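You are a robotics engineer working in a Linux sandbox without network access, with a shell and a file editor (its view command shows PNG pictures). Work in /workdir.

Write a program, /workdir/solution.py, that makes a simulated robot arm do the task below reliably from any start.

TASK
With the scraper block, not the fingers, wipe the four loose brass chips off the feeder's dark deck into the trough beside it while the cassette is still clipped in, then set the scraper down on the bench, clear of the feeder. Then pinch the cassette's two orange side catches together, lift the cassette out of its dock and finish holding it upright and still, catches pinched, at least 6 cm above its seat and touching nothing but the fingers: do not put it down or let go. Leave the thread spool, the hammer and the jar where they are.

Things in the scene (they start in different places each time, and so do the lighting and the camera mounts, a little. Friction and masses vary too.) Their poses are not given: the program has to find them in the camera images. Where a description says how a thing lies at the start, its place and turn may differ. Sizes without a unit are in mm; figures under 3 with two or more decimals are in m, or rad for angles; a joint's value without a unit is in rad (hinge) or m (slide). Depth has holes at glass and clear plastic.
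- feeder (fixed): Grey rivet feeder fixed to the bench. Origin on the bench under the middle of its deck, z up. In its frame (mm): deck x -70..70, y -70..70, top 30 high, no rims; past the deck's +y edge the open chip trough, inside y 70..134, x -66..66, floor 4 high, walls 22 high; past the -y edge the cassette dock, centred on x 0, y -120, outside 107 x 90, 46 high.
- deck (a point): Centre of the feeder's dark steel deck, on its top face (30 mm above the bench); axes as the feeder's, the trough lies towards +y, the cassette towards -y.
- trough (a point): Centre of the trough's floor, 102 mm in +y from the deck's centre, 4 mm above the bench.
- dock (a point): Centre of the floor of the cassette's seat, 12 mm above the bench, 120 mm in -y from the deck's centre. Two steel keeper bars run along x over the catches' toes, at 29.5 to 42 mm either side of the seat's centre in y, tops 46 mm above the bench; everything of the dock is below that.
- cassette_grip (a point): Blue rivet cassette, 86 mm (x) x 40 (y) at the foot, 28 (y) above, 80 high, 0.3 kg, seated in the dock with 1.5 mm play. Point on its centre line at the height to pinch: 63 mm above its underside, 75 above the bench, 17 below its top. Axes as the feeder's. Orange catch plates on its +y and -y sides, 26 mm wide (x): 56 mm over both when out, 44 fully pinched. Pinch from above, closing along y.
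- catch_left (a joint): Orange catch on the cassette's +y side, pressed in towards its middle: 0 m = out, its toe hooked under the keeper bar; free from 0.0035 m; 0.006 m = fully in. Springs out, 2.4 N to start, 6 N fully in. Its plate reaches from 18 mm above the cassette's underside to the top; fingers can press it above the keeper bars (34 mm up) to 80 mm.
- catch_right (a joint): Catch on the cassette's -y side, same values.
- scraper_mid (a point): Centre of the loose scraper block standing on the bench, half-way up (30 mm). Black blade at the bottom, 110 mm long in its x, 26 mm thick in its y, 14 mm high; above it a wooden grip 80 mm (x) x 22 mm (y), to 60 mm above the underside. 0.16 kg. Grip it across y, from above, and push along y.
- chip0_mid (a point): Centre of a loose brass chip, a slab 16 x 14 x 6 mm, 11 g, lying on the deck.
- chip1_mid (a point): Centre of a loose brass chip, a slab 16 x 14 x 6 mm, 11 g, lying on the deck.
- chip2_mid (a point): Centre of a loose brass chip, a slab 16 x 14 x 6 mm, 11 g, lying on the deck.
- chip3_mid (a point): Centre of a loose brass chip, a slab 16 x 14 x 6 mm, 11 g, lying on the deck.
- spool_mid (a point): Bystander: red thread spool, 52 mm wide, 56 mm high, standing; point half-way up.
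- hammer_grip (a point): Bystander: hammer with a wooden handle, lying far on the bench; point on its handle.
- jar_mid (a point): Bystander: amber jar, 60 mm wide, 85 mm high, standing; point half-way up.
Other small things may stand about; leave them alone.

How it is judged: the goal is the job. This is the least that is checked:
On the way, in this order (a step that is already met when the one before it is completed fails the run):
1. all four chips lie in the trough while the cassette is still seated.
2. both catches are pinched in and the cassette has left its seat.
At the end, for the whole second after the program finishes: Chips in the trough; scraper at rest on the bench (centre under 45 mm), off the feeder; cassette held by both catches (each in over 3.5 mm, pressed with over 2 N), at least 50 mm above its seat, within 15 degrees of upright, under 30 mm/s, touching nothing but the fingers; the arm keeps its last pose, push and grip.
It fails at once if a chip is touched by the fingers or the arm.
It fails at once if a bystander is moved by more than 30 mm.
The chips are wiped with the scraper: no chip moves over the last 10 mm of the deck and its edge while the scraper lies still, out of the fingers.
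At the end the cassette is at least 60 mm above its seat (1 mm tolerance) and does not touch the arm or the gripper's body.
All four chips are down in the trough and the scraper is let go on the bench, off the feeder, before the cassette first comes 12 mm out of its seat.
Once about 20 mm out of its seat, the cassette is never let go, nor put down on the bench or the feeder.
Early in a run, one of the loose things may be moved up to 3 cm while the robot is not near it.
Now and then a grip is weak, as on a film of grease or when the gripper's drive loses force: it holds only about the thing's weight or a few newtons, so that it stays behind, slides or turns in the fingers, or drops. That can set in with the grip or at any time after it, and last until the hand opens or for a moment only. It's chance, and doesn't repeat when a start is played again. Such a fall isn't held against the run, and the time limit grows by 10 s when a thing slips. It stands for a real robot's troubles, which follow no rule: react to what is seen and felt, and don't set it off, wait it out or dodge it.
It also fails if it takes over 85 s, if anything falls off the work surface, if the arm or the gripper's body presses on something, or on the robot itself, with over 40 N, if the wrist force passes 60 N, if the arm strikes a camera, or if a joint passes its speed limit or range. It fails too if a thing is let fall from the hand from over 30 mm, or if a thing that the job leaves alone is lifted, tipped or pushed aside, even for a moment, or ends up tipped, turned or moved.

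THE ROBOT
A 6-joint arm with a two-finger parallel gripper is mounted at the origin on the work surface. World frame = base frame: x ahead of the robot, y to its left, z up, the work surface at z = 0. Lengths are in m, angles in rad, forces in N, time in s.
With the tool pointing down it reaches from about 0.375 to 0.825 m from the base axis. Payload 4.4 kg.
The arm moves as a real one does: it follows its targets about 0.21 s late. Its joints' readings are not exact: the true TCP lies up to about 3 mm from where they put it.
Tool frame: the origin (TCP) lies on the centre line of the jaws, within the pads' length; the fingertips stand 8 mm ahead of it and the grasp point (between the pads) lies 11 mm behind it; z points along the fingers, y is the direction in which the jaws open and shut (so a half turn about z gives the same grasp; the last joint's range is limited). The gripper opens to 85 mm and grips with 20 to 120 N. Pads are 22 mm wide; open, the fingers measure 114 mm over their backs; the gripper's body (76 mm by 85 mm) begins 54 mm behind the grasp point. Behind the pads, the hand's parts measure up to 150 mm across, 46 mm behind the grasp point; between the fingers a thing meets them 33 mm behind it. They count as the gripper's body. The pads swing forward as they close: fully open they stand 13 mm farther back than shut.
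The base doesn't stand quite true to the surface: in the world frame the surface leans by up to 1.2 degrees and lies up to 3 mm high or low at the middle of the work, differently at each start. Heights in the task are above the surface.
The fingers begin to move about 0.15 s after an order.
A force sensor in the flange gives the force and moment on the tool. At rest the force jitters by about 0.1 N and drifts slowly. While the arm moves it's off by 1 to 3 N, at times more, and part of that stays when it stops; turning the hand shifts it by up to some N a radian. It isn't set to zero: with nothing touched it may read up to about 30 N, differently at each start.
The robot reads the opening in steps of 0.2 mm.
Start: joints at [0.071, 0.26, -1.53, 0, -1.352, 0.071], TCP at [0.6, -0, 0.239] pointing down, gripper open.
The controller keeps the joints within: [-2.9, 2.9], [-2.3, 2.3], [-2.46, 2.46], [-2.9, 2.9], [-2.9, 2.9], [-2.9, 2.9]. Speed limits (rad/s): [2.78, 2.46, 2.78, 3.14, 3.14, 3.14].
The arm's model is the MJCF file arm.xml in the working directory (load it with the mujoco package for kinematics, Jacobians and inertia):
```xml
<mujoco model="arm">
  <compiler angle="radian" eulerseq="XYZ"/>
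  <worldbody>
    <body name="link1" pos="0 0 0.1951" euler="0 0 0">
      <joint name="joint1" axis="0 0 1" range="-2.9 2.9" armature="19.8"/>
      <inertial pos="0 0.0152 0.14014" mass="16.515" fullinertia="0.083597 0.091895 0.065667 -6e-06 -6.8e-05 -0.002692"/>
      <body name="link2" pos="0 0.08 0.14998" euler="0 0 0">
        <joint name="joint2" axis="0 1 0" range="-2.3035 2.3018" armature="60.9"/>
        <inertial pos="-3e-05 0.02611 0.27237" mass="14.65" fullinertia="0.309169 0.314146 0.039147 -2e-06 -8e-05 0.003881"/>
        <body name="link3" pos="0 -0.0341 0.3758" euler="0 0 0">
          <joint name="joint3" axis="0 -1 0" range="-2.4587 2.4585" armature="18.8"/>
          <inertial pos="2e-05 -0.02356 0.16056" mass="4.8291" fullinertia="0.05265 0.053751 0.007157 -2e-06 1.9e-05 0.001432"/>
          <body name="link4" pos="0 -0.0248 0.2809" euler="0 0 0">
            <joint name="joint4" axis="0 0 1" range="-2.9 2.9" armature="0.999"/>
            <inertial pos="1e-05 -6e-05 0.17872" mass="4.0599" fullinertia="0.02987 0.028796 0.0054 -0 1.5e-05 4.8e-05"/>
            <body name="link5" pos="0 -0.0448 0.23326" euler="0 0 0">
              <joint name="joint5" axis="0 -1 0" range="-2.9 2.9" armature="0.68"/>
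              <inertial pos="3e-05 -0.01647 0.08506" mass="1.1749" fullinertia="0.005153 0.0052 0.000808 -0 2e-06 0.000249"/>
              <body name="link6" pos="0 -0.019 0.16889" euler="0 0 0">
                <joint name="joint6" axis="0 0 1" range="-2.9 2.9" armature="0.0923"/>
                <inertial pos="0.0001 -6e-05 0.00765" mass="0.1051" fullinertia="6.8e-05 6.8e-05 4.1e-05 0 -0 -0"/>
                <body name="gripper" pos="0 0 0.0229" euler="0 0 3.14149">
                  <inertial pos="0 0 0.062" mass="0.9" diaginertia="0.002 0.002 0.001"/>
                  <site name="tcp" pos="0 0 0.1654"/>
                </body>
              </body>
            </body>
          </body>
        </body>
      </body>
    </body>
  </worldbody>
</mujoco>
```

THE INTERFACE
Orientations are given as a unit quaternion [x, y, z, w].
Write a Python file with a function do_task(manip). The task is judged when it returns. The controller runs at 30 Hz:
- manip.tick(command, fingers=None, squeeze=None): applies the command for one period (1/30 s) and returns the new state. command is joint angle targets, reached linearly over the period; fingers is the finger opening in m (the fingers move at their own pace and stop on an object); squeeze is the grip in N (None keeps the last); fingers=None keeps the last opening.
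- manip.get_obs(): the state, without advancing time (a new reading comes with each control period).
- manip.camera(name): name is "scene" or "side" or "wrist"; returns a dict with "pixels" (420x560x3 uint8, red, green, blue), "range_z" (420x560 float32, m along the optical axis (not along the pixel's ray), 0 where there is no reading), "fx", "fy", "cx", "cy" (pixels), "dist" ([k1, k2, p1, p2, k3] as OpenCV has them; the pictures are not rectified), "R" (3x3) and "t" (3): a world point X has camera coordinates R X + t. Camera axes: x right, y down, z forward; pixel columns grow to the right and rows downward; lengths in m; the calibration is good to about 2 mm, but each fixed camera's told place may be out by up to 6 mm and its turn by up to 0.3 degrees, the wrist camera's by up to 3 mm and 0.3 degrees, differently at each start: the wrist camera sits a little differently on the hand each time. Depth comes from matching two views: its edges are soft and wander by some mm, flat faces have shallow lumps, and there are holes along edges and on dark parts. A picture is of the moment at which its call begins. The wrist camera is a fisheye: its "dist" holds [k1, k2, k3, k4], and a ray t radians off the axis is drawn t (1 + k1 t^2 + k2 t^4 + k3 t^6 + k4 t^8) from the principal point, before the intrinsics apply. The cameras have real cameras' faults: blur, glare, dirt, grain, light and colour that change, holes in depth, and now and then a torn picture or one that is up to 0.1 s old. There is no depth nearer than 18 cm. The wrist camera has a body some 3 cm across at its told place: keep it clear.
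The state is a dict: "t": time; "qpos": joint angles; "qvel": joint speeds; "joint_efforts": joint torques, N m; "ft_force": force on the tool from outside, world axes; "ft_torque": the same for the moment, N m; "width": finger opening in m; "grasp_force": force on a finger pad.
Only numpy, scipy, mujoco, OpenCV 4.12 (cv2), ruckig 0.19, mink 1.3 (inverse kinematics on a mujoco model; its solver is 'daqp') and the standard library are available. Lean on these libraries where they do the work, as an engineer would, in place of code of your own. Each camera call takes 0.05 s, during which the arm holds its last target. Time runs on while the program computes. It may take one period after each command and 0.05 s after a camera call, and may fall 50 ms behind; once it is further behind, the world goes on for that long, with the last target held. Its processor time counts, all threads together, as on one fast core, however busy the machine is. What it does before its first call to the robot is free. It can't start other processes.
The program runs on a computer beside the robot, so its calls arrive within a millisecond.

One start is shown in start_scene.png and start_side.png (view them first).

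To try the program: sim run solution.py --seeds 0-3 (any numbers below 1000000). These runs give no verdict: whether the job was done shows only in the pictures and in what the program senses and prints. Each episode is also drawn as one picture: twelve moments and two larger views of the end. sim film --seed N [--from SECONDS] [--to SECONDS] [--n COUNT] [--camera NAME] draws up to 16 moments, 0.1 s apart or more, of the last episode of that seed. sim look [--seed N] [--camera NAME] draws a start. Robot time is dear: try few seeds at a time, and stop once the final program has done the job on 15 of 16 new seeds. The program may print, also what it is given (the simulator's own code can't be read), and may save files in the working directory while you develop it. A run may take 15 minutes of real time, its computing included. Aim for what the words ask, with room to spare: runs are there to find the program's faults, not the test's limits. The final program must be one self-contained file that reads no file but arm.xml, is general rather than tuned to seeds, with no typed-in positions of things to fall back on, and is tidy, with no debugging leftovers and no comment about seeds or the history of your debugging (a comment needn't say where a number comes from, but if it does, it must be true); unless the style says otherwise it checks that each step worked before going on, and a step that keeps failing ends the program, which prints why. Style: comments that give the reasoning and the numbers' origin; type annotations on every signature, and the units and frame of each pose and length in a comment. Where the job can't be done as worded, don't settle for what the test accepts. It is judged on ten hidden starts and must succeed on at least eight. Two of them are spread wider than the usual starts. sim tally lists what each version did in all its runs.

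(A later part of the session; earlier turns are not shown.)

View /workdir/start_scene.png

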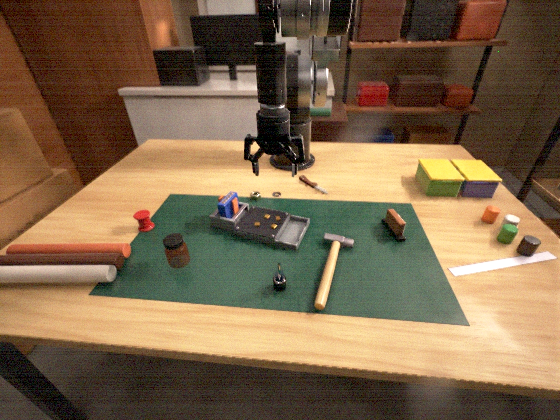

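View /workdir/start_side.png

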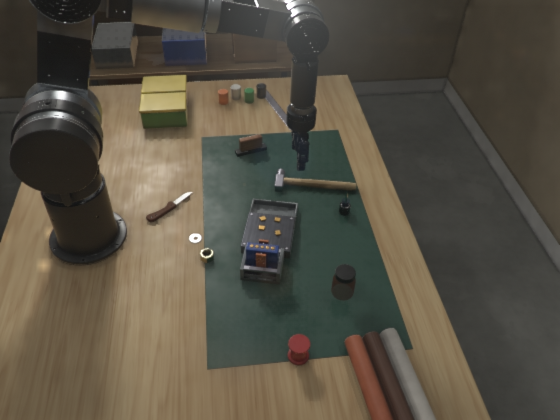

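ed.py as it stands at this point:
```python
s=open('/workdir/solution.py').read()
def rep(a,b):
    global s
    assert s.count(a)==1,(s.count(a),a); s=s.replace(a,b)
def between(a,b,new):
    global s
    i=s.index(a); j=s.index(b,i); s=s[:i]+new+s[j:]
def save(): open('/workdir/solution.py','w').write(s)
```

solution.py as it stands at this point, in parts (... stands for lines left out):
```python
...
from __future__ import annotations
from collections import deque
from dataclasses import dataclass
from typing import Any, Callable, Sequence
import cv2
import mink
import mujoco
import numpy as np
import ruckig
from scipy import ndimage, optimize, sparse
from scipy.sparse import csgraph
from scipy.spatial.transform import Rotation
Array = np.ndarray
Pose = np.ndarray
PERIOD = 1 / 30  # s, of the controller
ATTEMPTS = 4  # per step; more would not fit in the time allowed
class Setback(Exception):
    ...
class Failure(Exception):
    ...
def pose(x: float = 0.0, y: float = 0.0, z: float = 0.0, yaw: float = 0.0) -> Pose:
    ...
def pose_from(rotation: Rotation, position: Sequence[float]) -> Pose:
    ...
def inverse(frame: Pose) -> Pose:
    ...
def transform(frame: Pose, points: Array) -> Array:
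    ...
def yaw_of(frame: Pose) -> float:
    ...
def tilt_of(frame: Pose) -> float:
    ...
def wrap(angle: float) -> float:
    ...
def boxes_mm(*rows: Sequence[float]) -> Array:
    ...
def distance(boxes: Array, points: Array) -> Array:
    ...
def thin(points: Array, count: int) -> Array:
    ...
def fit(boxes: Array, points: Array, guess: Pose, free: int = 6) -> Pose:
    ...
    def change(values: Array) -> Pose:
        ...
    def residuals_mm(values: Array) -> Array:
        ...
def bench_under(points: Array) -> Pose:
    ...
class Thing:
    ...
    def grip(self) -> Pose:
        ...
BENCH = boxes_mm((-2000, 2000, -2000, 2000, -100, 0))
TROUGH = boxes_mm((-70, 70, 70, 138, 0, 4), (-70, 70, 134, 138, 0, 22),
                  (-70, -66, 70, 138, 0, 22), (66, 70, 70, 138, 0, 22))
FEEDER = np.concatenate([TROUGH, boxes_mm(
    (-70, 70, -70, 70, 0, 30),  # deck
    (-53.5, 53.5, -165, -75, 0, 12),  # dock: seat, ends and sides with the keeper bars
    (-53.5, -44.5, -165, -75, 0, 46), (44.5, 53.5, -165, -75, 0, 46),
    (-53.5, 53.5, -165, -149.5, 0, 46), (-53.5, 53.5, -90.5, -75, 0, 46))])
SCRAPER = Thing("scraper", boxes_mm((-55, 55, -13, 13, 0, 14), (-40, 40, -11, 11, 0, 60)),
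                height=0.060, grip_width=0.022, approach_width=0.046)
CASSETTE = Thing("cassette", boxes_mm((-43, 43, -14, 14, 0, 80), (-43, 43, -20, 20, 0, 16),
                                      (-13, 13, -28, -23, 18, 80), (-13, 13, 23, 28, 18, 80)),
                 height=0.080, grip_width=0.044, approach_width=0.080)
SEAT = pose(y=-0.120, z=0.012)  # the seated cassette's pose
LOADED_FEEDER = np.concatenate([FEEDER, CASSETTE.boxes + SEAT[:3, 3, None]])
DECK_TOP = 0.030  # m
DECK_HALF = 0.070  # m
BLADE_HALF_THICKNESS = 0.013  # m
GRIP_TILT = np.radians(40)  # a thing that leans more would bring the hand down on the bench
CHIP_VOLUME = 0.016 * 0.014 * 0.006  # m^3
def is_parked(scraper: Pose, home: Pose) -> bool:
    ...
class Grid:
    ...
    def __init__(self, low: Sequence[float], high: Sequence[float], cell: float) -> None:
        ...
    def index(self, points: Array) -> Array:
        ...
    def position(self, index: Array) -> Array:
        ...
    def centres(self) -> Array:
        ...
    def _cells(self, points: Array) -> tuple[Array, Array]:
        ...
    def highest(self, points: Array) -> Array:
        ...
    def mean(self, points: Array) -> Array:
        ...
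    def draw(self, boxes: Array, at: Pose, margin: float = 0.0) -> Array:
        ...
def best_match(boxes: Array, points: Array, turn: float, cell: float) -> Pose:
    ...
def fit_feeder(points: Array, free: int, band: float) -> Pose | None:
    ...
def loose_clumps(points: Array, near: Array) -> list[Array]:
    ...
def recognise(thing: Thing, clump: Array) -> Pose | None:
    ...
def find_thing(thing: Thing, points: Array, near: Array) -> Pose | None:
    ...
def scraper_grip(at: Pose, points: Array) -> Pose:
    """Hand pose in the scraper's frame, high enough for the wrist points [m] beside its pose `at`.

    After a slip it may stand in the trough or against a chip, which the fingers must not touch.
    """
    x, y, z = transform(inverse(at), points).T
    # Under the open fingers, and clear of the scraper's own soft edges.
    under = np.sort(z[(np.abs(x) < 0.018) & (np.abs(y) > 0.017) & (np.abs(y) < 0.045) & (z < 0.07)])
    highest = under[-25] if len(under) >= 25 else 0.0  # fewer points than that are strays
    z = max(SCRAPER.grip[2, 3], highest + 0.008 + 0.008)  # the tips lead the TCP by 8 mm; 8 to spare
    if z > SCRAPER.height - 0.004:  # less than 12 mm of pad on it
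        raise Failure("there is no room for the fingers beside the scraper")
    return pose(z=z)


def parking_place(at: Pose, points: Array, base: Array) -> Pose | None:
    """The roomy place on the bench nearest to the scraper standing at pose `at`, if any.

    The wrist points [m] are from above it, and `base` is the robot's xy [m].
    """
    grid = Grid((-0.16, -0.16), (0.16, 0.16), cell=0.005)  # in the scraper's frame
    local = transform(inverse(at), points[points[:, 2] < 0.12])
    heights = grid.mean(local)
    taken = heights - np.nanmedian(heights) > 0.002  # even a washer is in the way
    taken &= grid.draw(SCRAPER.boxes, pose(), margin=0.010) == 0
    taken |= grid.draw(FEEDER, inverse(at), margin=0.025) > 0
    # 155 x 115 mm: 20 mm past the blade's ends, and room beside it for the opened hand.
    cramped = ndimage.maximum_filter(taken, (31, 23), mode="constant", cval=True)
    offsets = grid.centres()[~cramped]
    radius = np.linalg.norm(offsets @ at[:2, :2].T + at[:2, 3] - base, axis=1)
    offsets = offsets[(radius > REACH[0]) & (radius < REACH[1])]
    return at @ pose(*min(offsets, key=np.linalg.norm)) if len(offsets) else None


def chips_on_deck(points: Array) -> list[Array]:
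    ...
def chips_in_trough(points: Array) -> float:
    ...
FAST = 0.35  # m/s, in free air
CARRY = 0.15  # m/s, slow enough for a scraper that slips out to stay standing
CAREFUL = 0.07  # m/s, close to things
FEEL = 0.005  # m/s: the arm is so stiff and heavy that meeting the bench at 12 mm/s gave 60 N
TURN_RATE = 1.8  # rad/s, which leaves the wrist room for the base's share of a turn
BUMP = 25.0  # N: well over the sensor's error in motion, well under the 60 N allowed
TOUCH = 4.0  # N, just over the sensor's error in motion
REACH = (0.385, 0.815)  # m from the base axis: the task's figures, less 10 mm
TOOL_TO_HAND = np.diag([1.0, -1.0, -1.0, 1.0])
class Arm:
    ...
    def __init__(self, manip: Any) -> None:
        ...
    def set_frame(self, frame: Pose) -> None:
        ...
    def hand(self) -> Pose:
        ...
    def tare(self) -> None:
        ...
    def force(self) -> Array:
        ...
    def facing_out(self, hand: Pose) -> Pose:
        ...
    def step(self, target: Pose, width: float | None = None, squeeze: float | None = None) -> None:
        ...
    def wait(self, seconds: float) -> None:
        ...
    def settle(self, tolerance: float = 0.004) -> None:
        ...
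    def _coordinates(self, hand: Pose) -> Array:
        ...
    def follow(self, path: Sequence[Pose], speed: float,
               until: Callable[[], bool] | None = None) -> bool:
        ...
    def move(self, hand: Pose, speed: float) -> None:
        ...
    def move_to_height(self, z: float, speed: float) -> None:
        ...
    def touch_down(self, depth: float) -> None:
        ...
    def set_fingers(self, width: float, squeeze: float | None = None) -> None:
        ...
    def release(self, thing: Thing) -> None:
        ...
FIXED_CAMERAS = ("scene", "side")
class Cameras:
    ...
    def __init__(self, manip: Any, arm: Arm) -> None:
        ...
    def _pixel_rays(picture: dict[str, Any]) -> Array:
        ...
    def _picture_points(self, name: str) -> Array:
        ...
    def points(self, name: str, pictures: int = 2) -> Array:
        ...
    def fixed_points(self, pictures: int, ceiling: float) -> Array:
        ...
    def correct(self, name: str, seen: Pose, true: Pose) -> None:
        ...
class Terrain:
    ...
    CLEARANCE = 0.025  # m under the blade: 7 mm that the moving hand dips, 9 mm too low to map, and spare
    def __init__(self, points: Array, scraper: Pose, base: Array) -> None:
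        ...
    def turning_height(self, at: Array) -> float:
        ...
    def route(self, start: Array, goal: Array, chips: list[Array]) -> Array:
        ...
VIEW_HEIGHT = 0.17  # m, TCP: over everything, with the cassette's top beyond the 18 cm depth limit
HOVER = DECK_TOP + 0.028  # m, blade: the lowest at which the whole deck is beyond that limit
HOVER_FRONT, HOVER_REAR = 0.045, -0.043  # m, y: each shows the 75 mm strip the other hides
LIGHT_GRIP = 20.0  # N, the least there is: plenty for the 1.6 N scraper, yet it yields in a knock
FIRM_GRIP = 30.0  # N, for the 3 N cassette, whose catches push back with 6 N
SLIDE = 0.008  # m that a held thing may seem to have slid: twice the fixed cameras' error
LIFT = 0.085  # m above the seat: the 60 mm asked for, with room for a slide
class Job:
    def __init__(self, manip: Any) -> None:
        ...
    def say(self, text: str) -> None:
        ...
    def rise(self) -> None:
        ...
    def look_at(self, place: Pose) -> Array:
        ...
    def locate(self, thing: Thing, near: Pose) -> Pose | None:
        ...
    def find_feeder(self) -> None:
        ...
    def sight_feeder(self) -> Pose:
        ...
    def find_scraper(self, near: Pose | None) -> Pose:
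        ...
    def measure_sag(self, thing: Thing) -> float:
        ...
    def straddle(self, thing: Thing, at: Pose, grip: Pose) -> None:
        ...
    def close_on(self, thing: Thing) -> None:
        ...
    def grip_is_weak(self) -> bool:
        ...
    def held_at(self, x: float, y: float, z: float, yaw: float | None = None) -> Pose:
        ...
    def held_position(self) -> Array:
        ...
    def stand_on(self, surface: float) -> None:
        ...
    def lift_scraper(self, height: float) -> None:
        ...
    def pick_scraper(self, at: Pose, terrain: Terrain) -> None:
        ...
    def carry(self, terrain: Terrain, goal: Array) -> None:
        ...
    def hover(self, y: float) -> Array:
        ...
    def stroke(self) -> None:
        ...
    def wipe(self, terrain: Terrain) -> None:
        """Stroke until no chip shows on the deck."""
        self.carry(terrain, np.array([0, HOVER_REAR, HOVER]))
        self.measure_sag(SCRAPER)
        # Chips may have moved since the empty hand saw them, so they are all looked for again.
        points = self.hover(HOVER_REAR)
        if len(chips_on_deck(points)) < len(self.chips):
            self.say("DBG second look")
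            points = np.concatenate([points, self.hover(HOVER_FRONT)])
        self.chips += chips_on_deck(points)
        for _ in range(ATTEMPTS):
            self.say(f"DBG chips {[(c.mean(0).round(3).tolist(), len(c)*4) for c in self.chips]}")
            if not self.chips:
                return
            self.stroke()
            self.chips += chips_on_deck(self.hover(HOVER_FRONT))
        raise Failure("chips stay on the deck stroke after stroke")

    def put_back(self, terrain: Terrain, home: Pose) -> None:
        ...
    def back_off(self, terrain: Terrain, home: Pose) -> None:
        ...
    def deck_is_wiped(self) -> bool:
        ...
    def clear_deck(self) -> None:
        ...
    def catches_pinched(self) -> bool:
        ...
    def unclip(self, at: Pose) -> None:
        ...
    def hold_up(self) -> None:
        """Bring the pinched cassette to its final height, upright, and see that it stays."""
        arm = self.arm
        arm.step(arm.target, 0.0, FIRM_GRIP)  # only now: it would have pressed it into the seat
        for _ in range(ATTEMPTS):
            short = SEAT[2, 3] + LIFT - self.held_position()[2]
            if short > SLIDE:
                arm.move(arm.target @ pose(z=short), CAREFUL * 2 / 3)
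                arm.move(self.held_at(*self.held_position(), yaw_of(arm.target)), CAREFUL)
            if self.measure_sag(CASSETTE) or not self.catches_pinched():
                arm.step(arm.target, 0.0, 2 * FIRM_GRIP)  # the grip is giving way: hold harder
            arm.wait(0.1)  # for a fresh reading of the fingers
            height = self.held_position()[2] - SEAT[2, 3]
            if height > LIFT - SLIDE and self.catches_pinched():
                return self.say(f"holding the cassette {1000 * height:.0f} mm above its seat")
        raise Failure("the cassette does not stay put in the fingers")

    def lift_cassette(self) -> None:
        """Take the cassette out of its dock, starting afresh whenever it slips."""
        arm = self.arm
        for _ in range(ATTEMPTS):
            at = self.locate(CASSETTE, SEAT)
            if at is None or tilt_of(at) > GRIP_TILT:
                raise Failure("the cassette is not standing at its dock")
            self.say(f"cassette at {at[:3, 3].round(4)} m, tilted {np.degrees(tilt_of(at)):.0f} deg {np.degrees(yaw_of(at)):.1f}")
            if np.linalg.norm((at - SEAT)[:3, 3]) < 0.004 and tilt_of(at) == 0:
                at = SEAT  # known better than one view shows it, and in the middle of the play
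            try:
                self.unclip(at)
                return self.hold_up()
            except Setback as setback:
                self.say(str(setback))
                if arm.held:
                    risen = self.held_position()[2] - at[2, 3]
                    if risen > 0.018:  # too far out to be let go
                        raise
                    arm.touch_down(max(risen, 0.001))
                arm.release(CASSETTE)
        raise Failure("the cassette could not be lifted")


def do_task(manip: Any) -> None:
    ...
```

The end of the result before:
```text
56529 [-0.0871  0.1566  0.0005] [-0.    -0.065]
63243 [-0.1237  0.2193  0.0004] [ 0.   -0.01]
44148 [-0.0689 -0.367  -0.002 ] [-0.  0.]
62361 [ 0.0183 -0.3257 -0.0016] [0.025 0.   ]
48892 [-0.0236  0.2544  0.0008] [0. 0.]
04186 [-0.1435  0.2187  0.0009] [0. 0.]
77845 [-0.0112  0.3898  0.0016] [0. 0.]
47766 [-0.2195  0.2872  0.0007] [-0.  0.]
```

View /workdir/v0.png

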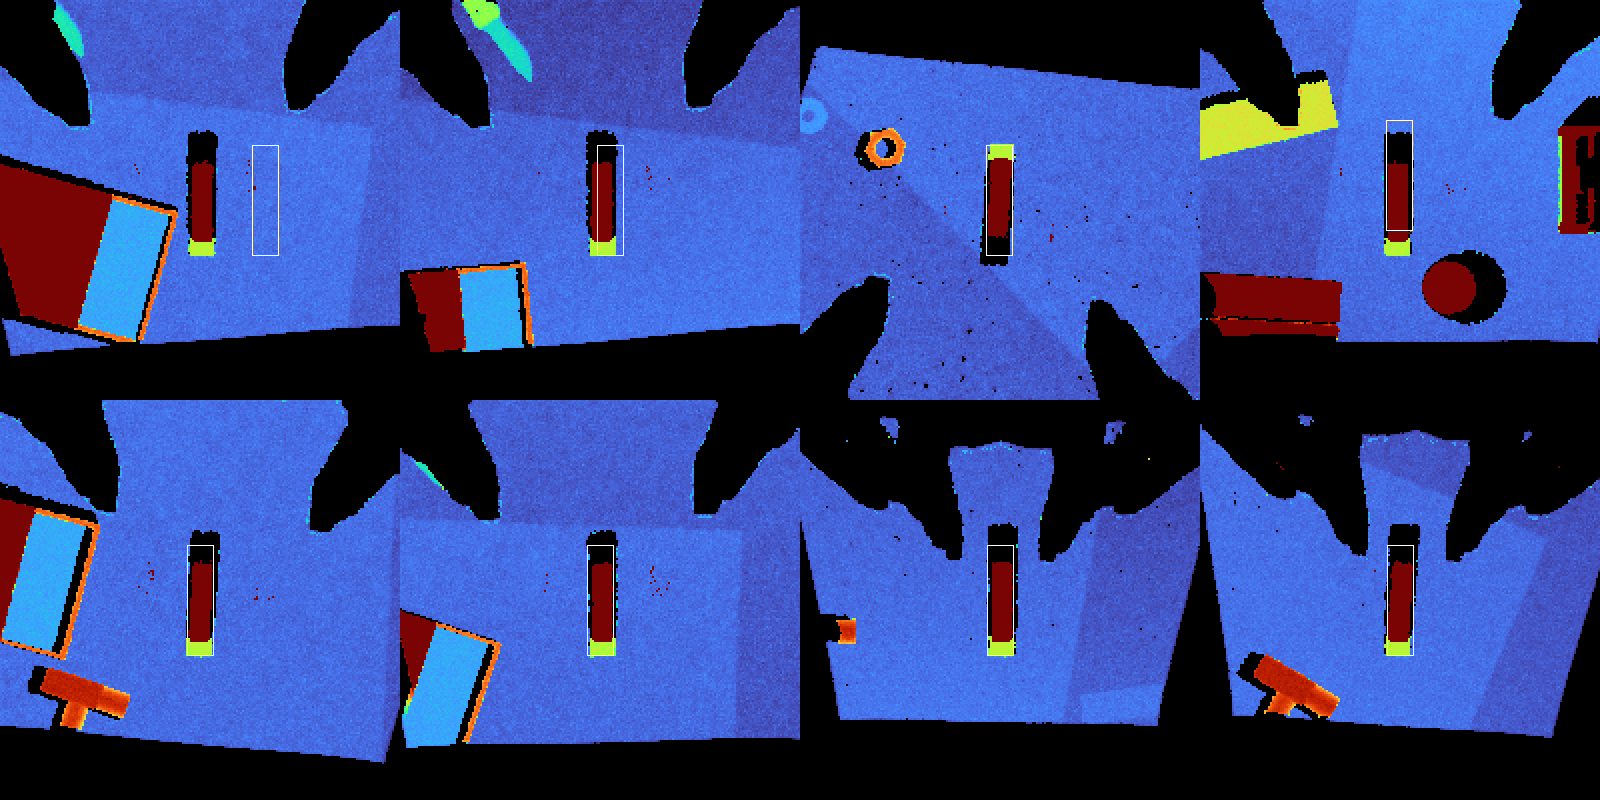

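```bash
cd /workdir; python - <<'E'
from ed import *
import ed,re
rep("np.nanmedian(heights) > 0.002","np.nanmedian(heights) > 0.0025")
between("    # Under the open fingers, and clear","    if z > SCRAPER.height",'''
    def highest(y_from: float, y_to: float) -> float:
        """Height [m] of what lies between these distances [m] to either side; 0 for strays."""
        strip = (np.abs(x) < 0.018) & (np.abs(y) > y_from) & (np.abs(y) < y_to) & (z < 0.10)
        return np.sort(z[strip])[-40] if strip.sum() >= 40 else 0.0

    # The fingertips lead the TCP by 8 mm and are kept 8 mm clear. The linkage, farther out,
    # stays more than 30 mm behind it; for that the grip is raised as far as it safely can be.
    height = max(SCRAPER.grip[2, 3], highest(0.017, 0.042) + 0.016,
                 min(highest(0.042, 0.065) - 0.030, 0.050))
''')
rep("    if z > SCRAPER.height - 0.004:","    if height > SCRAPER.height - 0.004:")
rep('''scraper")
    return pose(z=z)''','''scraper")
    return pose(z=height)''')
rep("2 * FIRM_GRIP","1.5 * FIRM_GRIP")
rep('''            self.say("DBG second look")
''','')
rep(''' deg {np.degrees(yaw_of(at)):.1f}")''',''' deg")''')
open('solution_dbg.py','w').write(ed.s)
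ed.s=''.join(l for l in ed.s.splitlines(True) if 'DBG' not in l)
save()
E
cat -n solution.py | sed -n 1,640p; awk 'length>100{print FILENAME":"FNR": "length}' solution.py
```

```text
     1	"""Wipe the chips off the feeder with the scraper, then unclip the cassette and hold it up.
     2	
     3	Everything is found from depth alone, because the wrist camera's colour picture can be
     4	nearly black. Things are modelled as unions of boxes: the fixed cameras say roughly where
     5	they are, the wrist camera fits them closely, and the last millimetres of height are felt.
     6	
     7	Units are m, rad, N and s. A Pose is a 4x4 homogeneous matrix. Frames:
     8	  world   the robot's base frame.
     9	  feeder  origin on the bench under the deck's centre, z normal to the bench, trough at +y.
    10	          Once the feeder is found, all poses and points are in this frame unless noted.
    11	  thing   scraper or cassette: origin in the middle of its underside, z up, x along it.
    12	  hand    the tool frame turned half round its x, so z points from the TCP to the wrist. An
    13	          unrotated hand points down, closes along y and has its camera on the +x side.
    14	"""
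    15	from __future__ import annotations
    16	
    17	from collections import deque
    18	from dataclasses import dataclass
    19	from typing import Any, Callable, Sequence
    20	
    21	import cv2
    22	import mink
    23	import mujoco
    24	import numpy as np
    25	import ruckig
    26	from scipy import ndimage, optimize, sparse
    27	from scipy.sparse import csgraph
    28	from scipy.spatial.transform import Rotation
    29	
    30	Array = np.ndarray
    31	Pose = np.ndarray
    32	
    33	PERIOD = 1 / 30  # s, of the controller
    34	ATTEMPTS = 4  # per step; more would not fit in the time allowed
    35	
    36	
    37	class Setback(Exception):
    38	    """A step went wrong in a way that another try may mend."""
    39	
    40	
    41	class Failure(Exception):
    42	    """The job cannot go on."""
    43	
    44	
    45	# ------------------------------------------------------------------------------ geometry
    46	
    47	def pose(x: float = 0.0, y: float = 0.0, z: float = 0.0, yaw: float = 0.0) -> Pose:
    48	    """Upright pose at (x, y, z) [m], turned by yaw [rad] about z."""
    49	    c, s = np.cos(yaw), np.sin(yaw)
    50	    return np.array([[c, -s, 0, x], [s, c, 0, y], [0, 0, 1, z], [0, 0, 0, 1.0]])
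    51	
    52	
    53	def pose_from(rotation: Rotation, position: Sequence[float]) -> Pose:
    54	    """Pose with the given rotation and position [m]."""
    55	    result = pose(*position)
    56	    result[:3, :3] = rotation.as_matrix()
    57	    return result
    58	
    59	
    60	def inverse(frame: Pose) -> Pose:
    61	    return np.linalg.inv(frame)
    62	
    63	
    64	def transform(frame: Pose, points: Array) -> Array:
    65	    """Points [m, Nx3] given in `frame`, expressed in the frame's parent."""
    66	    frame = frame.astype(points.dtype)  # camera points stay single precision, for speed
    67	    result = points @ frame[:3, :3].T
    68	    result += frame[:3, 3]
    69	    return result
    70	
    71	
    72	def yaw_of(frame: Pose) -> float:
    73	    """Heading [rad] of the pose's x axis."""
    74	    return float(np.arctan2(frame[1, 0], frame[0, 0]))
    75	
    76	
    77	def tilt_of(frame: Pose) -> float:
    78	    """Angle [rad] between the pose's z axis and its parent's."""
    79	    return float(np.arccos(np.clip(frame[2, 2], -1, 1)))
    80	
    81	
    82	def wrap(angle: float) -> float:
    83	    """The same angle [rad] within -pi..pi."""
    84	    return (angle + np.pi) % (2 * np.pi) - np.pi
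    85	
    86	
    87	def boxes_mm(*rows: Sequence[float]) -> Array:
    88	    """Rows of (x0, x1, y0, y1, z0, z1) [mm] as an array [box, axis, low/high] in m."""
    89	    return np.array(rows, float).reshape(-1, 3, 2) / 1000
    90	
    91	
    92	def distance(boxes: Array, points: Array) -> Array:
    93	    """Signed distance [m] from points (in the boxes' frame) to the union of the boxes."""
    94	    columns, nearest = np.ascontiguousarray(points.T), np.full(len(points), np.inf)
    95	    for centre, size in zip(boxes.mean(2, keepdims=True), np.diff(boxes)):
    96	        beyond = np.abs(columns - centre) - size / 2
    97	        outside = np.sqrt((np.maximum(beyond, 0) ** 2).sum(0))
    98	        nearest = np.minimum(nearest, outside + np.minimum(beyond.max(0), 0))
    99	    return nearest
   100	
   101	
   102	def thin(points: Array, count: int) -> Array:
   103	    """At most `count` of the points, taken evenly."""
   104	    return points[np.linspace(0, len(points) - 1, min(count, len(points))).astype(int)]
   105	
   106	
   107	def fit(boxes: Array, points: Array, guess: Pose, free: int = 6) -> Pose:
   108	    """Pose that lays the boxes' surface on the points [m], starting from `guess`.
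   109	
   110	    Only the first `free` of (x, y, z, three turns), in the boxes' own frame, may change.
   111	    """
   112	    local = transform(inverse(guess), points.astype(float))
   113	
   114	    def change(values: Array) -> Pose:
   115	        full = np.pad(values, (0, 6 - free))
   116	        return pose_from(Rotation.from_rotvec(full[3:]), full[:3])
   117	
   118	    def residuals_mm(values: Array) -> Array:
   119	        return 1000 * distance(boxes, transform(inverse(change(values)), local))
   120	
   121	    values = np.zeros(free)
   122	    for scale_mm in (6.0, 1.5):  # first wide enough for a rough guess, then near the noise
   123	        values = optimize.least_squares(
   124	            residuals_mm, values, loss="cauchy", f_scale=scale_mm, ftol=1e-4, max_nfev=15,
   125	            x_scale=np.array([0.01, 0.01, 0.01, 0.1, 0.1, 0.1])[:free]).x
   126	    return guess @ change(values)
   127	
   128	
   129	def bench_under(points: Array) -> Pose:
   130	    """World pose of the bench plane under the base's origin, from world points [m]."""
   131	    # 1.2 degrees of lean, 3 mm of offset and a camera's error stay within 25 mm of z = 0.
   132	    near = (np.abs(points[:, 2]) < 0.025) & (np.hypot(points[:, 0] - 0.6, points[:, 1]) < 0.4)
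   133	    points = thin(points[near], 5000)
   134	    if len(points) < 500:
   135	        raise Failure("a fixed camera does not see the bench")
   136	    design = np.c_[points[:, :2], np.ones(len(points))]
   137	    keep = np.ones(len(points), bool)
   138	    for band in (0.01, 0.005, 0.003, 0.003):
   139	        plane = np.linalg.lstsq(design[keep], points[keep, 2], rcond=None)[0]
   140	        keep = np.abs(design @ plane - points[:, 2]) < band
   141	    return pose_from(Rotation.from_rotvec([plane[1], -plane[0], 0]), [0, 0, plane[2]])
   142	
   143	
   144	# -------------------------------------------------------------------------------- things
   145	
   146	@dataclass(frozen=True, eq=False)
   147	class Thing:
   148	    name: str
   149	    boxes: Array  # m, thing frame
   150	    height: float  # m
   151	    grip_width: float  # m, the opening when it is properly held
   152	    approach_width: float  # m, the opening on the way down to it
   153	
   154	    @property
   155	    def grip(self) -> Pose:
   156	        """Hand pose in the thing's frame: the grasp point 17 mm below the top (as the task
   157	        gives it for the cassette), and the TCP 11 mm beyond the grasp point."""
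   158	        return pose(z=self.height - 0.017 - 0.011)
   159	
   160	
   161	# Sizes are the task's; the walls' and plates' thicknesses and the height of the cassette's
   162	# foot, which it does not give, are estimates.
   163	BENCH = boxes_mm((-2000, 2000, -2000, 2000, -100, 0))
   164	TROUGH = boxes_mm((-70, 70, 70, 138, 0, 4), (-70, 70, 134, 138, 0, 22),
   165	                  (-70, -66, 70, 138, 0, 22), (66, 70, 70, 138, 0, 22))
   166	FEEDER = np.concatenate([TROUGH, boxes_mm(
   167	    (-70, 70, -70, 70, 0, 30),  # deck
   168	    (-53.5, 53.5, -165, -75, 0, 12),  # dock: seat, ends and sides with the keeper bars
   169	    (-53.5, -44.5, -165, -75, 0, 46), (44.5, 53.5, -165, -75, 0, 46),
   170	    (-53.5, 53.5, -165, -149.5, 0, 46), (-53.5, 53.5, -90.5, -75, 0, 46))])
   171	SCRAPER = Thing("scraper", boxes_mm((-55, 55, -13, 13, 0, 14), (-40, 40, -11, 11, 0, 60)),
   172	                height=0.060, grip_width=0.022, approach_width=0.046)
   173	CASSETTE = Thing("cassette", boxes_mm((-43, 43, -14, 14, 0, 80), (-43, 43, -20, 20, 0, 16),
   174	                                      (-13, 13, -28, -23, 18, 80), (-13, 13, 23, 28, 18, 80)),
   175	                 height=0.080, grip_width=0.044, approach_width=0.080)
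   176	SEAT = pose(y=-0.120, z=0.012)  # the seated cassette's pose
   177	LOADED_FEEDER = np.concatenate([FEEDER, CASSETTE.boxes + SEAT[:3, 3, None]])
   178	DECK_TOP = 0.030  # m
   179	DECK_HALF = 0.070  # m
   180	BLADE_HALF_THICKNESS = 0.013  # m
   181	GRIP_TILT = np.radians(40)  # a thing that leans more would bring the hand down on the bench
   182	CHIP_VOLUME = 0.016 * 0.014 * 0.006  # m^3
   183	
   184	
   185	def is_parked(scraper: Pose, home: Pose) -> bool:
   186	    """Whether the scraper at this pose rests on the bench, clear of the feeder.
   187	
   188	    Standing, it must be at the pose `home` or 30 mm from the feeder. If a slip has laid it on
   189	    its side, where it cannot be gripped, 10 mm will do.
   190	    """
   191	    spine = np.array([[x, 0, z] for x in np.linspace(-0.055, 0.055, 12) for z in (0, 0.03, 0.06)])
   192	    spine = transform(scraper, spine)
   193	    gap = distance(FEEDER, spine).min() - BLADE_HALF_THICKNESS
   194	    at_home = np.linalg.norm((scraper - home)[:3, 3]) < 0.01
   195	    on_bench = spine[:, 2].mean() < SCRAPER.height / 2 + 0.005
   196	    return on_bench and (at_home or gap > (0.03 if tilt_of(scraper) < GRIP_TILT else 0.01))
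   197	
   198	
   199	# --------------------------------------------------------------------------- height maps
   200	
   201	class Grid:
   202	    """Square cells of side `cell` [m] from corner `low` to `high` (x, y) [m]; rows run along x."""
   203	
   204	    def __init__(self, low: Sequence[float], high: Sequence[float], cell: float) -> None:
   205	        self.low, self.cell = np.array(low, float), cell
   206	        self.shape = tuple(self.index(np.array(high)) + 1)
   207	
   208	    def index(self, points: Array) -> Array:
   209	        """(row, column) of the cell under each point [m]."""
   210	        return np.rint((points[..., :2] - self.low) / self.cell).astype(int)
   211	
   212	    def position(self, index: Array) -> Array:
   213	        """(x, y) [m] of the cells with the given (row, column)."""
   214	        return self.low + np.asarray(index) * self.cell
   215	
   216	    def centres(self) -> Array:
   217	        """(x, y) [m] of every cell, as an array [row, column, 2]."""
   218	        return self.position(np.moveaxis(np.indices(self.shape), 0, -1))
   219	
   220	    def _cells(self, points: Array) -> tuple[Array, Array]:
   221	        """Flat cell number and height [m] of the points that are on the grid."""
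   222	        rows, columns = self.index(points).T
   223	        inside = (rows >= 0) & (rows < self.shape[0]) & (columns >= 0) & (columns < self.shape[1])
   224	        return (rows * self.shape[1] + columns)[inside], points[inside, 2].astype(float)
   225	
   226	    def highest(self, points: Array) -> Array:
   227	        """Height [m] of the highest point in each cell; -inf where there is none."""
   228	        heights = np.full(np.prod(self.shape), -np.inf)
   229	        np.maximum.at(heights, *self._cells(points))
   230	        return heights.reshape(self.shape)
   231	
   232	    def mean(self, points: Array) -> Array:
   233	        """Mean height [m] of the points in and around each cell; nan where there are none."""
   234	        cells, heights = self._cells(points)
   235	        total, count = (
   236	            ndimage.gaussian_filter(
   237	                np.bincount(cells, weights, np.prod(self.shape)).reshape(self.shape), 0.7)
   238	            for weights in (heights, np.ones(len(cells))))
   239	        return np.where(count > 0.5, total / np.maximum(count, 0.5), np.nan)
   240	
   241	    def draw(self, boxes: Array, at: Pose, margin: float = 0.0) -> Array:
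   242	        """Heights [m] of upright boxes at pose `at`, widened by margin [m]; 0 beside them."""
   243	        local = (self.centres() - at[:2, 3]) @ at[:2, :2]
   244	        x, y = local[..., 0], local[..., 1]
   245	        heights = np.zeros(self.shape)
   246	        for (x0, x1), (y0, y1), (_, top) in boxes:
   247	            inside = (x > x0 - margin) & (x < x1 + margin) & (y > y0 - margin) & (y < y1 + margin)
   248	            heights[inside] = np.maximum(heights[inside], top + at[2, 3])
   249	        return heights
   250	
   251	
   252	def best_match(boxes: Array, points: Array, turn: float, cell: float) -> Pose:
   253	    """Pose at which boxes standing on the plane z = 0 best explain the points [m].
   254	
   255	    Slides the boxes' height template over a height map with cells of side `cell` [m], at
   256	    headings from 0 to `turn` [rad]. Each height in the template, the ring of bare bench
   257	    around it included, has one vote.
   258	    """
   259	    grid = Grid(points[:, :2].min(0), points[:, :2].max(0), cell)
   260	    heights = grid.highest(points)
   261	    half = cell * np.ceil((np.abs(boxes[:, :2]).max() + 0.035) / cell)
   262	    stencil = Grid((-half, -half), (half, half), cell)
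   263	    levels = np.unique(stencil.draw(boxes, pose()))
   264	    # 8 mm covers the fixed cameras' noise; a cell that was not seen does not vote.
   265	    votes = [np.where(np.abs(heights - level) < 0.008, 1, -1.0 * np.isfinite(heights))
   266	             .astype(np.float32) for level in levels]
   267	    best_score, best = -np.inf, pose()
   268	    for yaw in np.arange(0, turn, np.radians(10)):
   269	        template = stencil.draw(boxes, pose(yaw=yaw))
   270	        ring = stencil.draw(boxes, pose(yaw=yaw), margin=0.025) > 0
   271	        masks = [((template == level) & ring).astype(np.float32) for level in levels]
   272	        # Heights that cover less than 3 % of the template are too thin to be seen well.
   273	        score = sum(cv2.filter2D(vote, -1, mask / mask.sum(), borderType=cv2.BORDER_CONSTANT)
   274	                    for vote, mask in zip(votes, masks) if mask.sum() > 0.03 * ring.sum())
   275	        if score.max() > best_score:
   276	            x, y = grid.position(np.unravel_index(score.argmax(), score.shape))
   277	            best_score, best = score.max(), pose(x, y, yaw=yaw)
   278	    return best
   279	
   280	
   281	def fit_feeder(points: Array, free: int, band: float) -> Pose | None:
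   282	    """The feeder's pose from points [m] in a frame near its own, if most fit within `band` [m]."""
   283	    x, y, z = points.T
   284	    nearby = (np.abs(x) < 0.10) & (y > -0.19) & (y < 0.16) & (z > -0.02) & (z < 0.11)
   285	    points = thin(points[nearby], 2000)
   286	    if len(points) < 500:
< truncated lines 287-399 >
...  # short of the walls' soft edges
   400	    floor = grid.mean(points[points[:, 2] < DECK_TOP])
   401	    rise = floor - np.nanpercentile(floor, 35)
   402	    return float(rise[rise > 0.002].sum() * grid.cell ** 2 / CHIP_VOLUME)
   403	
   404	
   405	# ------------------------------------------------------------------------------- the arm
   406	
   407	FAST = 0.35  # m/s, in free air
   408	CARRY = 0.15  # m/s, slow enough for a scraper that slips out to stay standing
   409	CAREFUL = 0.07  # m/s, close to things
   410	FEEL = 0.005  # m/s: the arm is so stiff and heavy that meeting the bench at 12 mm/s gave 60 N
   411	TURN_RATE = 1.8  # rad/s, which leaves the wrist room for the base's share of a turn
   412	BUMP = 25.0  # N: well over the sensor's error in motion, well under the 60 N allowed
   413	TOUCH = 4.0  # N, just over the sensor's error in motion
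   414	REACH = (0.385, 0.815)  # m from the base axis: the task's figures, less 10 mm
   415	TOOL_TO_HAND = np.diag([1.0, -1.0, -1.0, 1.0])
   416	
   417	
   418	class Arm:
   419	    """Cartesian moves of the hand that watch the wrist force and the grip."""
   420	
   421	    def __init__(self, manip: Any) -> None:
   422	        self.manip = manip
   423	        model = mujoco.MjModel.from_xml_path("arm.xml")
   424	        self.commanded, self.sensed = mink.Configuration(model), mink.Configuration(model)
   425	        self.tcp_task = mink.FrameTask("tcp", "site", position_cost=1.0, orientation_cost=1.0)
   426	        self.ik_limits = [mink.ConfigurationLimit(model)]
   427	        self.state = manip.get_obs()
   428	        self.commanded.update(self.state["qpos"])
   429	        self.forces = deque([self.state["ft_force"]], maxlen=2)  # N, world
   430	        self.frame = pose()  # world pose of the frame that all hand poses are given in
   431	        self.target = self.hand()
   432	        self.unloaded = self.state["ft_force"]  # N, world: the reading with nothing touched
   433	        self.held: Thing | None = None
   434	
   435	    def set_frame(self, frame: Pose) -> None:
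   436	        """From now on, give hand poses in the frame with this world pose."""
   437	        self.target = inverse(frame) @ self.frame @ self.target
   438	        self.frame = frame
   439	
   440	    def hand(self) -> Pose:
   441	        """The hand's pose according to the joints' readings."""
   442	        self.sensed.update(self.state["qpos"])
   443	        tool = self.sensed.get_transform_frame_to_world("tcp", "site").as_matrix()
   444	        return inverse(self.frame) @ tool @ TOOL_TO_HAND
   445	
   446	    def tare(self) -> None:
   447	        """Take the present wrist force as zero; its offset shifts as the hand moves and turns."""
   448	        self.unloaded = np.mean(self.forces, axis=0)
   449	
   450	    def force(self) -> Array:
   451	        """Smoothed wrist force [N] since the last tare."""
   452	        return (np.mean(self.forces, axis=0) - self.unloaded) @ self.frame[:3, :3]
   453	
   454	    def facing_out(self, hand: Pose) -> Pose:
   455	        """Of the hand pose and its half turn, the one with the last joint nearer to zero."""
   456	        world = self.frame @ hand
   457	        return hand if world[:2, 0] @ world[:2, 3] >= 0 else hand @ pose(yaw=np.pi)
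   458	
   459	    def step(self, target: Pose, width: float | None = None, squeeze: float | None = None) -> None:
   460	        """Command a hand pose, and maybe an opening [m] and a grip [N], for one period."""
   461	        self.tcp_task.set_target(mink.SE3.from_matrix(self.frame @ target @ TOOL_TO_HAND))
   462	        before = self.commanded.q
   463	        for _ in range(2):
   464	            change = mink.solve_ik(self.commanded, [self.tcp_task], 1.0, "daqp", 1e-6,
   465	                                   limits=self.ik_limits)
   466	            self.commanded.integrate_inplace(change, 1.0)
   467	        change = self.commanded.q - before
   468	        fastest = np.abs(change).max() / PERIOD  # the slowest joint's limit is 2.46 rad/s
   469	        self.commanded.update(before + change / max(1.0, fastest / 2.3))
   470	        self.target = target
   471	        self.state = self.manip.tick(self.commanded.q, fingers=width, squeeze=squeeze)
   472	        self.forces.append(self.state["ft_force"])
   473	        if self.held and self.state["width"] < self.held.grip_width - 0.010:
   474	            lost, self.held = self.held, None
   475	            raise Setback(f"the {lost.name} slipped out of the fingers")
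   476	
   477	    def wait(self, seconds: float) -> None:
   478	        for _ in range(round(seconds / PERIOD)):
   479	            self.step(self.target)
   480	
   481	    def settle(self, tolerance: float = 0.004) -> None:
   482	        """Wait until the hand is still and within `tolerance` [m] of its target.
   483	
   484	        Joint friction can hold it a few mm short for about a second, hence the 1.5 s limit.
   485	        """
   486	        trail = deque([self.hand()], maxlen=4)
   487	        for _ in range(round(1.5 / PERIOD)):
   488	            self.step(self.target)
   489	            trail.append(self.hand())
   490	            moved = trail[-1] - trail[0]  # over 0.1 s, the age a picture can have
   491	            still = np.linalg.norm(moved[:3, 3]) < 0.0005 and np.abs(moved[:3, :3]).max() < 0.002
   492	            error = np.linalg.norm((trail[-1] - self.target)[:3, 3])
   493	            if len(trail) == trail.maxlen and still and error < tolerance:
   494	                return
   495	
   496	    def _coordinates(self, hand: Pose) -> Array:
   497	        """World (x, y, z, yaw, pitch, roll), yaw unwrapped so as to avoid the last joint's stop."""
   498	        world = self.frame @ hand
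   499	        yaw, pitch, roll = Rotation.from_matrix(world[:3, :3]).as_euler("ZYX")
   500	        azimuth = np.arctan2(world[1, 3], world[0, 3])
   501	        return np.array([*world[:3, 3], azimuth + wrap(yaw - azimuth), pitch, roll])
   502	
   503	    def follow(self, path: Sequence[Pose], speed: float,
   504	               until: Callable[[], bool] | None = None) -> bool:
   505	        """Move the target through hand poses at `speed` [m/s]; True if `until` ended the move."""
   506	        knots = np.array([self._coordinates(hand) for hand in [self.target, *path]])
   507	        steps = np.diff(knots, axis=0)
   508	        # The path's parameter is the time it would take at full speed.
   509	        times = np.r_[0, np.cumsum(1e-6 + np.maximum(
   510	            np.linalg.norm(steps[:, :3], axis=1) / speed,
   511	            np.linalg.norm(steps[:, 3:], axis=1) / TURN_RATE))]
   512	        request, profile = ruckig.InputParameter(1), ruckig.Trajectory(1)
   513	        request.target_position = [times[-1]]
   514	        request.max_velocity, request.max_acceleration, request.max_jerk = [1.0], [3.5], [30.0]
   515	        ruckig.Ruckig(1).calculate(request, profile)
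   516	        to_frame = inverse(self.frame)
   517	        # Closing pads press a thing onto its support; a move that starts so must be able to go on.
   518	        limit = max(BUMP, np.linalg.norm(self.force()) + 10.0)
   519	        for time in np.arange(PERIOD, profile.duration + PERIOD, PERIOD):
   520	            along = profile.at_time(min(time, profile.duration))[0][0]
   521	            now = np.array([np.interp(along, times, column) for column in knots.T])
   522	            self.step(to_frame @ pose_from(Rotation.from_euler("ZYX", now[3:]), now[:3]))
   523	            if until and until():
   524	                return True
   525	            if np.linalg.norm(self.force()) > limit:
   526	                self.step(self.hand())
   527	                raise Setback("the hand met something in its way")
   528	        return False
   529	
   530	    def move(self, hand: Pose, speed: float) -> None:
   531	        """Move straight to a hand pose at `speed` [m/s]."""
   532	        self.follow([hand], speed)
   533	
   534	    def move_to_height(self, z: float, speed: float) -> None:
   535	        """Move straight up or down until the TCP is at height z [m]."""
   536	        self.move(pose(z=z - self.target[2, 3]) @ self.target, speed)
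   537	
   538	    def touch_down(self, depth: float) -> None:
   539	        """Feel downwards until something is met, by at most `depth` [m]."""
   540	        self.tare()
   541	        if self.follow([pose(z=-depth) @ self.target], FEEL, until=lambda: self.force()[2] > TOUCH):
   542	            # Aim 1 mm above the contact, to cancel the 1 mm that the lagging arm has yet to go.
   543	            self.step(pose(z=self.hand()[2, 3] + 0.001 - self.target[2, 3]) @ self.target)
   544	
   545	    def set_fingers(self, width: float, squeeze: float | None = None) -> None:
   546	        """Order an opening [m] and a grip [N], and wait until the fingers have stopped."""
   547	        self.step(self.target, width, squeeze)
   548	        self.wait(0.2)  # they start about 0.15 s after the order
   549	        widths = deque([self.state["width"]], maxlen=4)
   550	        for _ in range(round(1.5 / PERIOD)):
   551	            self.step(self.target)
   552	            widths.append(self.state["width"])
   553	            if len(widths) == widths.maxlen and np.ptp(widths) < 0.0003:
   554	                return
   555	
   556	    def release(self, thing: Thing) -> None:
   557	        """Open the fingers clear of the thing."""
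   558	        self.held = None
   559	        self.set_fingers(thing.approach_width)
   560	
   561	
   562	# --------------------------------------------------------------------------- the cameras
   563	
   564	FIXED_CAMERAS = ("scene", "side")
   565	
   566	
   567	class Cameras:
   568	    """Depth pictures as points in the arm's working frame, with mounting errors taken out."""
   569	
   570	    def __init__(self, manip: Any, arm: Arm) -> None:
   571	        self.manip, self.arm = manip, arm
   572	        self.rays: dict[str, Array] = {}
   573	        # Pose of each camera in the frame of the place it is told to have.
   574	        self.mount = {name: pose() for name in (*FIXED_CAMERAS, "wrist")}
   575	        self.told: dict[str, Pose] = {}  # world pose told with each camera's latest picture
   576	
   577	    @staticmethod
   578	    def _pixel_rays(picture: dict[str, Any]) -> Array:
   579	        """Each pixel's ray in the camera's frame, scaled to z = 1."""
   580	        rows, columns = np.indices(picture["range_z"].shape, dtype=np.float32)
   581	        pixels = np.dstack([columns, rows]).reshape(-1, 1, 2)
   582	        matrix = np.array([[picture["fx"], 0, picture["cx"]],
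   583	                           [0, picture["fy"], picture["cy"]], [0, 0, 1]])
   584	        lens = np.asarray(picture["dist"], float)
   585	        undistort = cv2.fisheye.undistortPoints if len(lens) == 4 else cv2.undistortPoints
   586	        return np.dstack([undistort(pixels, matrix, lens).reshape(*rows.shape, 2), np.ones_like(rows)])
   587	
   588	    def _picture_points(self, name: str) -> Array:
   589	        picture = self.manip.camera(name)
   590	        if name not in self.rays:
   591	            self.rays[name] = self._pixel_rays(picture)
   592	        depth, window = picture["range_z"], np.ones((3, 3), np.uint8)
   593	        # Soft edges leave points hanging between a thing and its background. They show as a
   594	        # step in depth, over 3 pixels, of more than 9 pixels' width: a face at over 70 degrees.
   595	        step = cv2.dilate(depth, window) - cv2.erode(np.where(depth > 0, depth, np.float32(99)), window)
   596	        good = (depth > 0) & (step < 9 * depth / picture["fx"])
   597	        self.told[name] = inverse(pose_from(Rotation.from_matrix(picture["R"]), picture["t"]))
   598	        camera = inverse(self.arm.frame) @ self.told[name] @ self.mount[name]
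   599	        return transform(camera, self.rays[name][good] * depth[good][:, None])
   600	
   601	    def points(self, name: str, pictures: int = 2) -> Array:
   602	        """Points [m] from a few pictures, which fill each other's holes."""
   603	        return np.concatenate([self._picture_points(name) for _ in range(pictures)])
   604	
   605	    def fixed_points(self, pictures: int, ceiling: float) -> Array:
   606	        """Both fixed cameras' points [m] within reach ahead of the base, below `ceiling` [m]."""
   607	        kept = []
   608	        for name in FIXED_CAMERAS * pictures:
   609	            points = self._picture_points(name)
   610	            points = points[(points[:, 2] > -0.03) & (points[:, 2] < ceiling)]
   611	            x, y, _ = transform(self.arm.frame, points).T
   612	            radius = np.hypot(x, y)
   613	            kept.append(points[(x > 0.1) & (radius > REACH[0] - 0.12) & (radius < REACH[1] + 0.12)])
   614	        return np.concatenate(kept)
   615	
   616	    def correct(self, name: str, seen: Pose, true: Pose) -> None:
   617	        """Take out the error by which the latest picture put world pose `true` at `seen`."""
   618	        told = self.told[name]
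   619	        self.mount[name] = inverse(told) @ true @ inverse(seen) @ told @ self.mount[name]
   620	
   621	
   622	# ------------------------------------------------------------------------ carrying routes
   623	
   624	class Terrain:
   625	    """How high the scraper must be held to clear what is on the bench, and routes over it."""
   626	
   627	    CLEARANCE = 0.025  # m under the blade: 7 mm that the moving hand dips, 9 mm too low to map, and spare
   628	
   629	    def __init__(self, points: Array, scraper: Pose, base: Array) -> None:
   630	        """From points [m], less those on the scraper at its pose; `base` is the robot's xy [m]."""
   631	        self.grid = grid = Grid(points[:, :2].min(0), points[:, :2].max(0), cell=0.005)
   632	        points = points[points[:, 2] > 0.009]  # less is the fixed cameras' noise
   633	        points = points[(distance(SCRAPER.boxes, transform(inverse(scraper), points)) > 0.015)
   634	                        & (distance(LOADED_FEEDER, points) > 0.012)]
   635	        # A height counts if a second cell nearby bears it out; single cells are noise.
   636	        seen = ndimage.rank_filter(np.maximum(grid.highest(points), 0), -2, size=3)
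   637	        # These cameras place things to about 5 mm, so they are widened by that.
   638	        heights = np.maximum(ndimage.maximum_filter(seen, 3), grid.draw(LOADED_FEEDER, pose()))
   639	        # With 14 mm or more to spare all round: the blade and fingers, 110 x 51 mm, and the
   640	        # hand's linkage, 76 x 150 mm, which starts about 70 mm above the blade's underside.
solution.py:319: 101
solution.py:586: 103
solution.py:595: 104
solution.py:627: 106
solution.py:680: 103
solution.py:765: 102
solution.py:782: 102
solution.py:835: 104
solution.py:842: 107
solution.py:974: 102
solution.py:994: 110
solution.py:1066: 101
```

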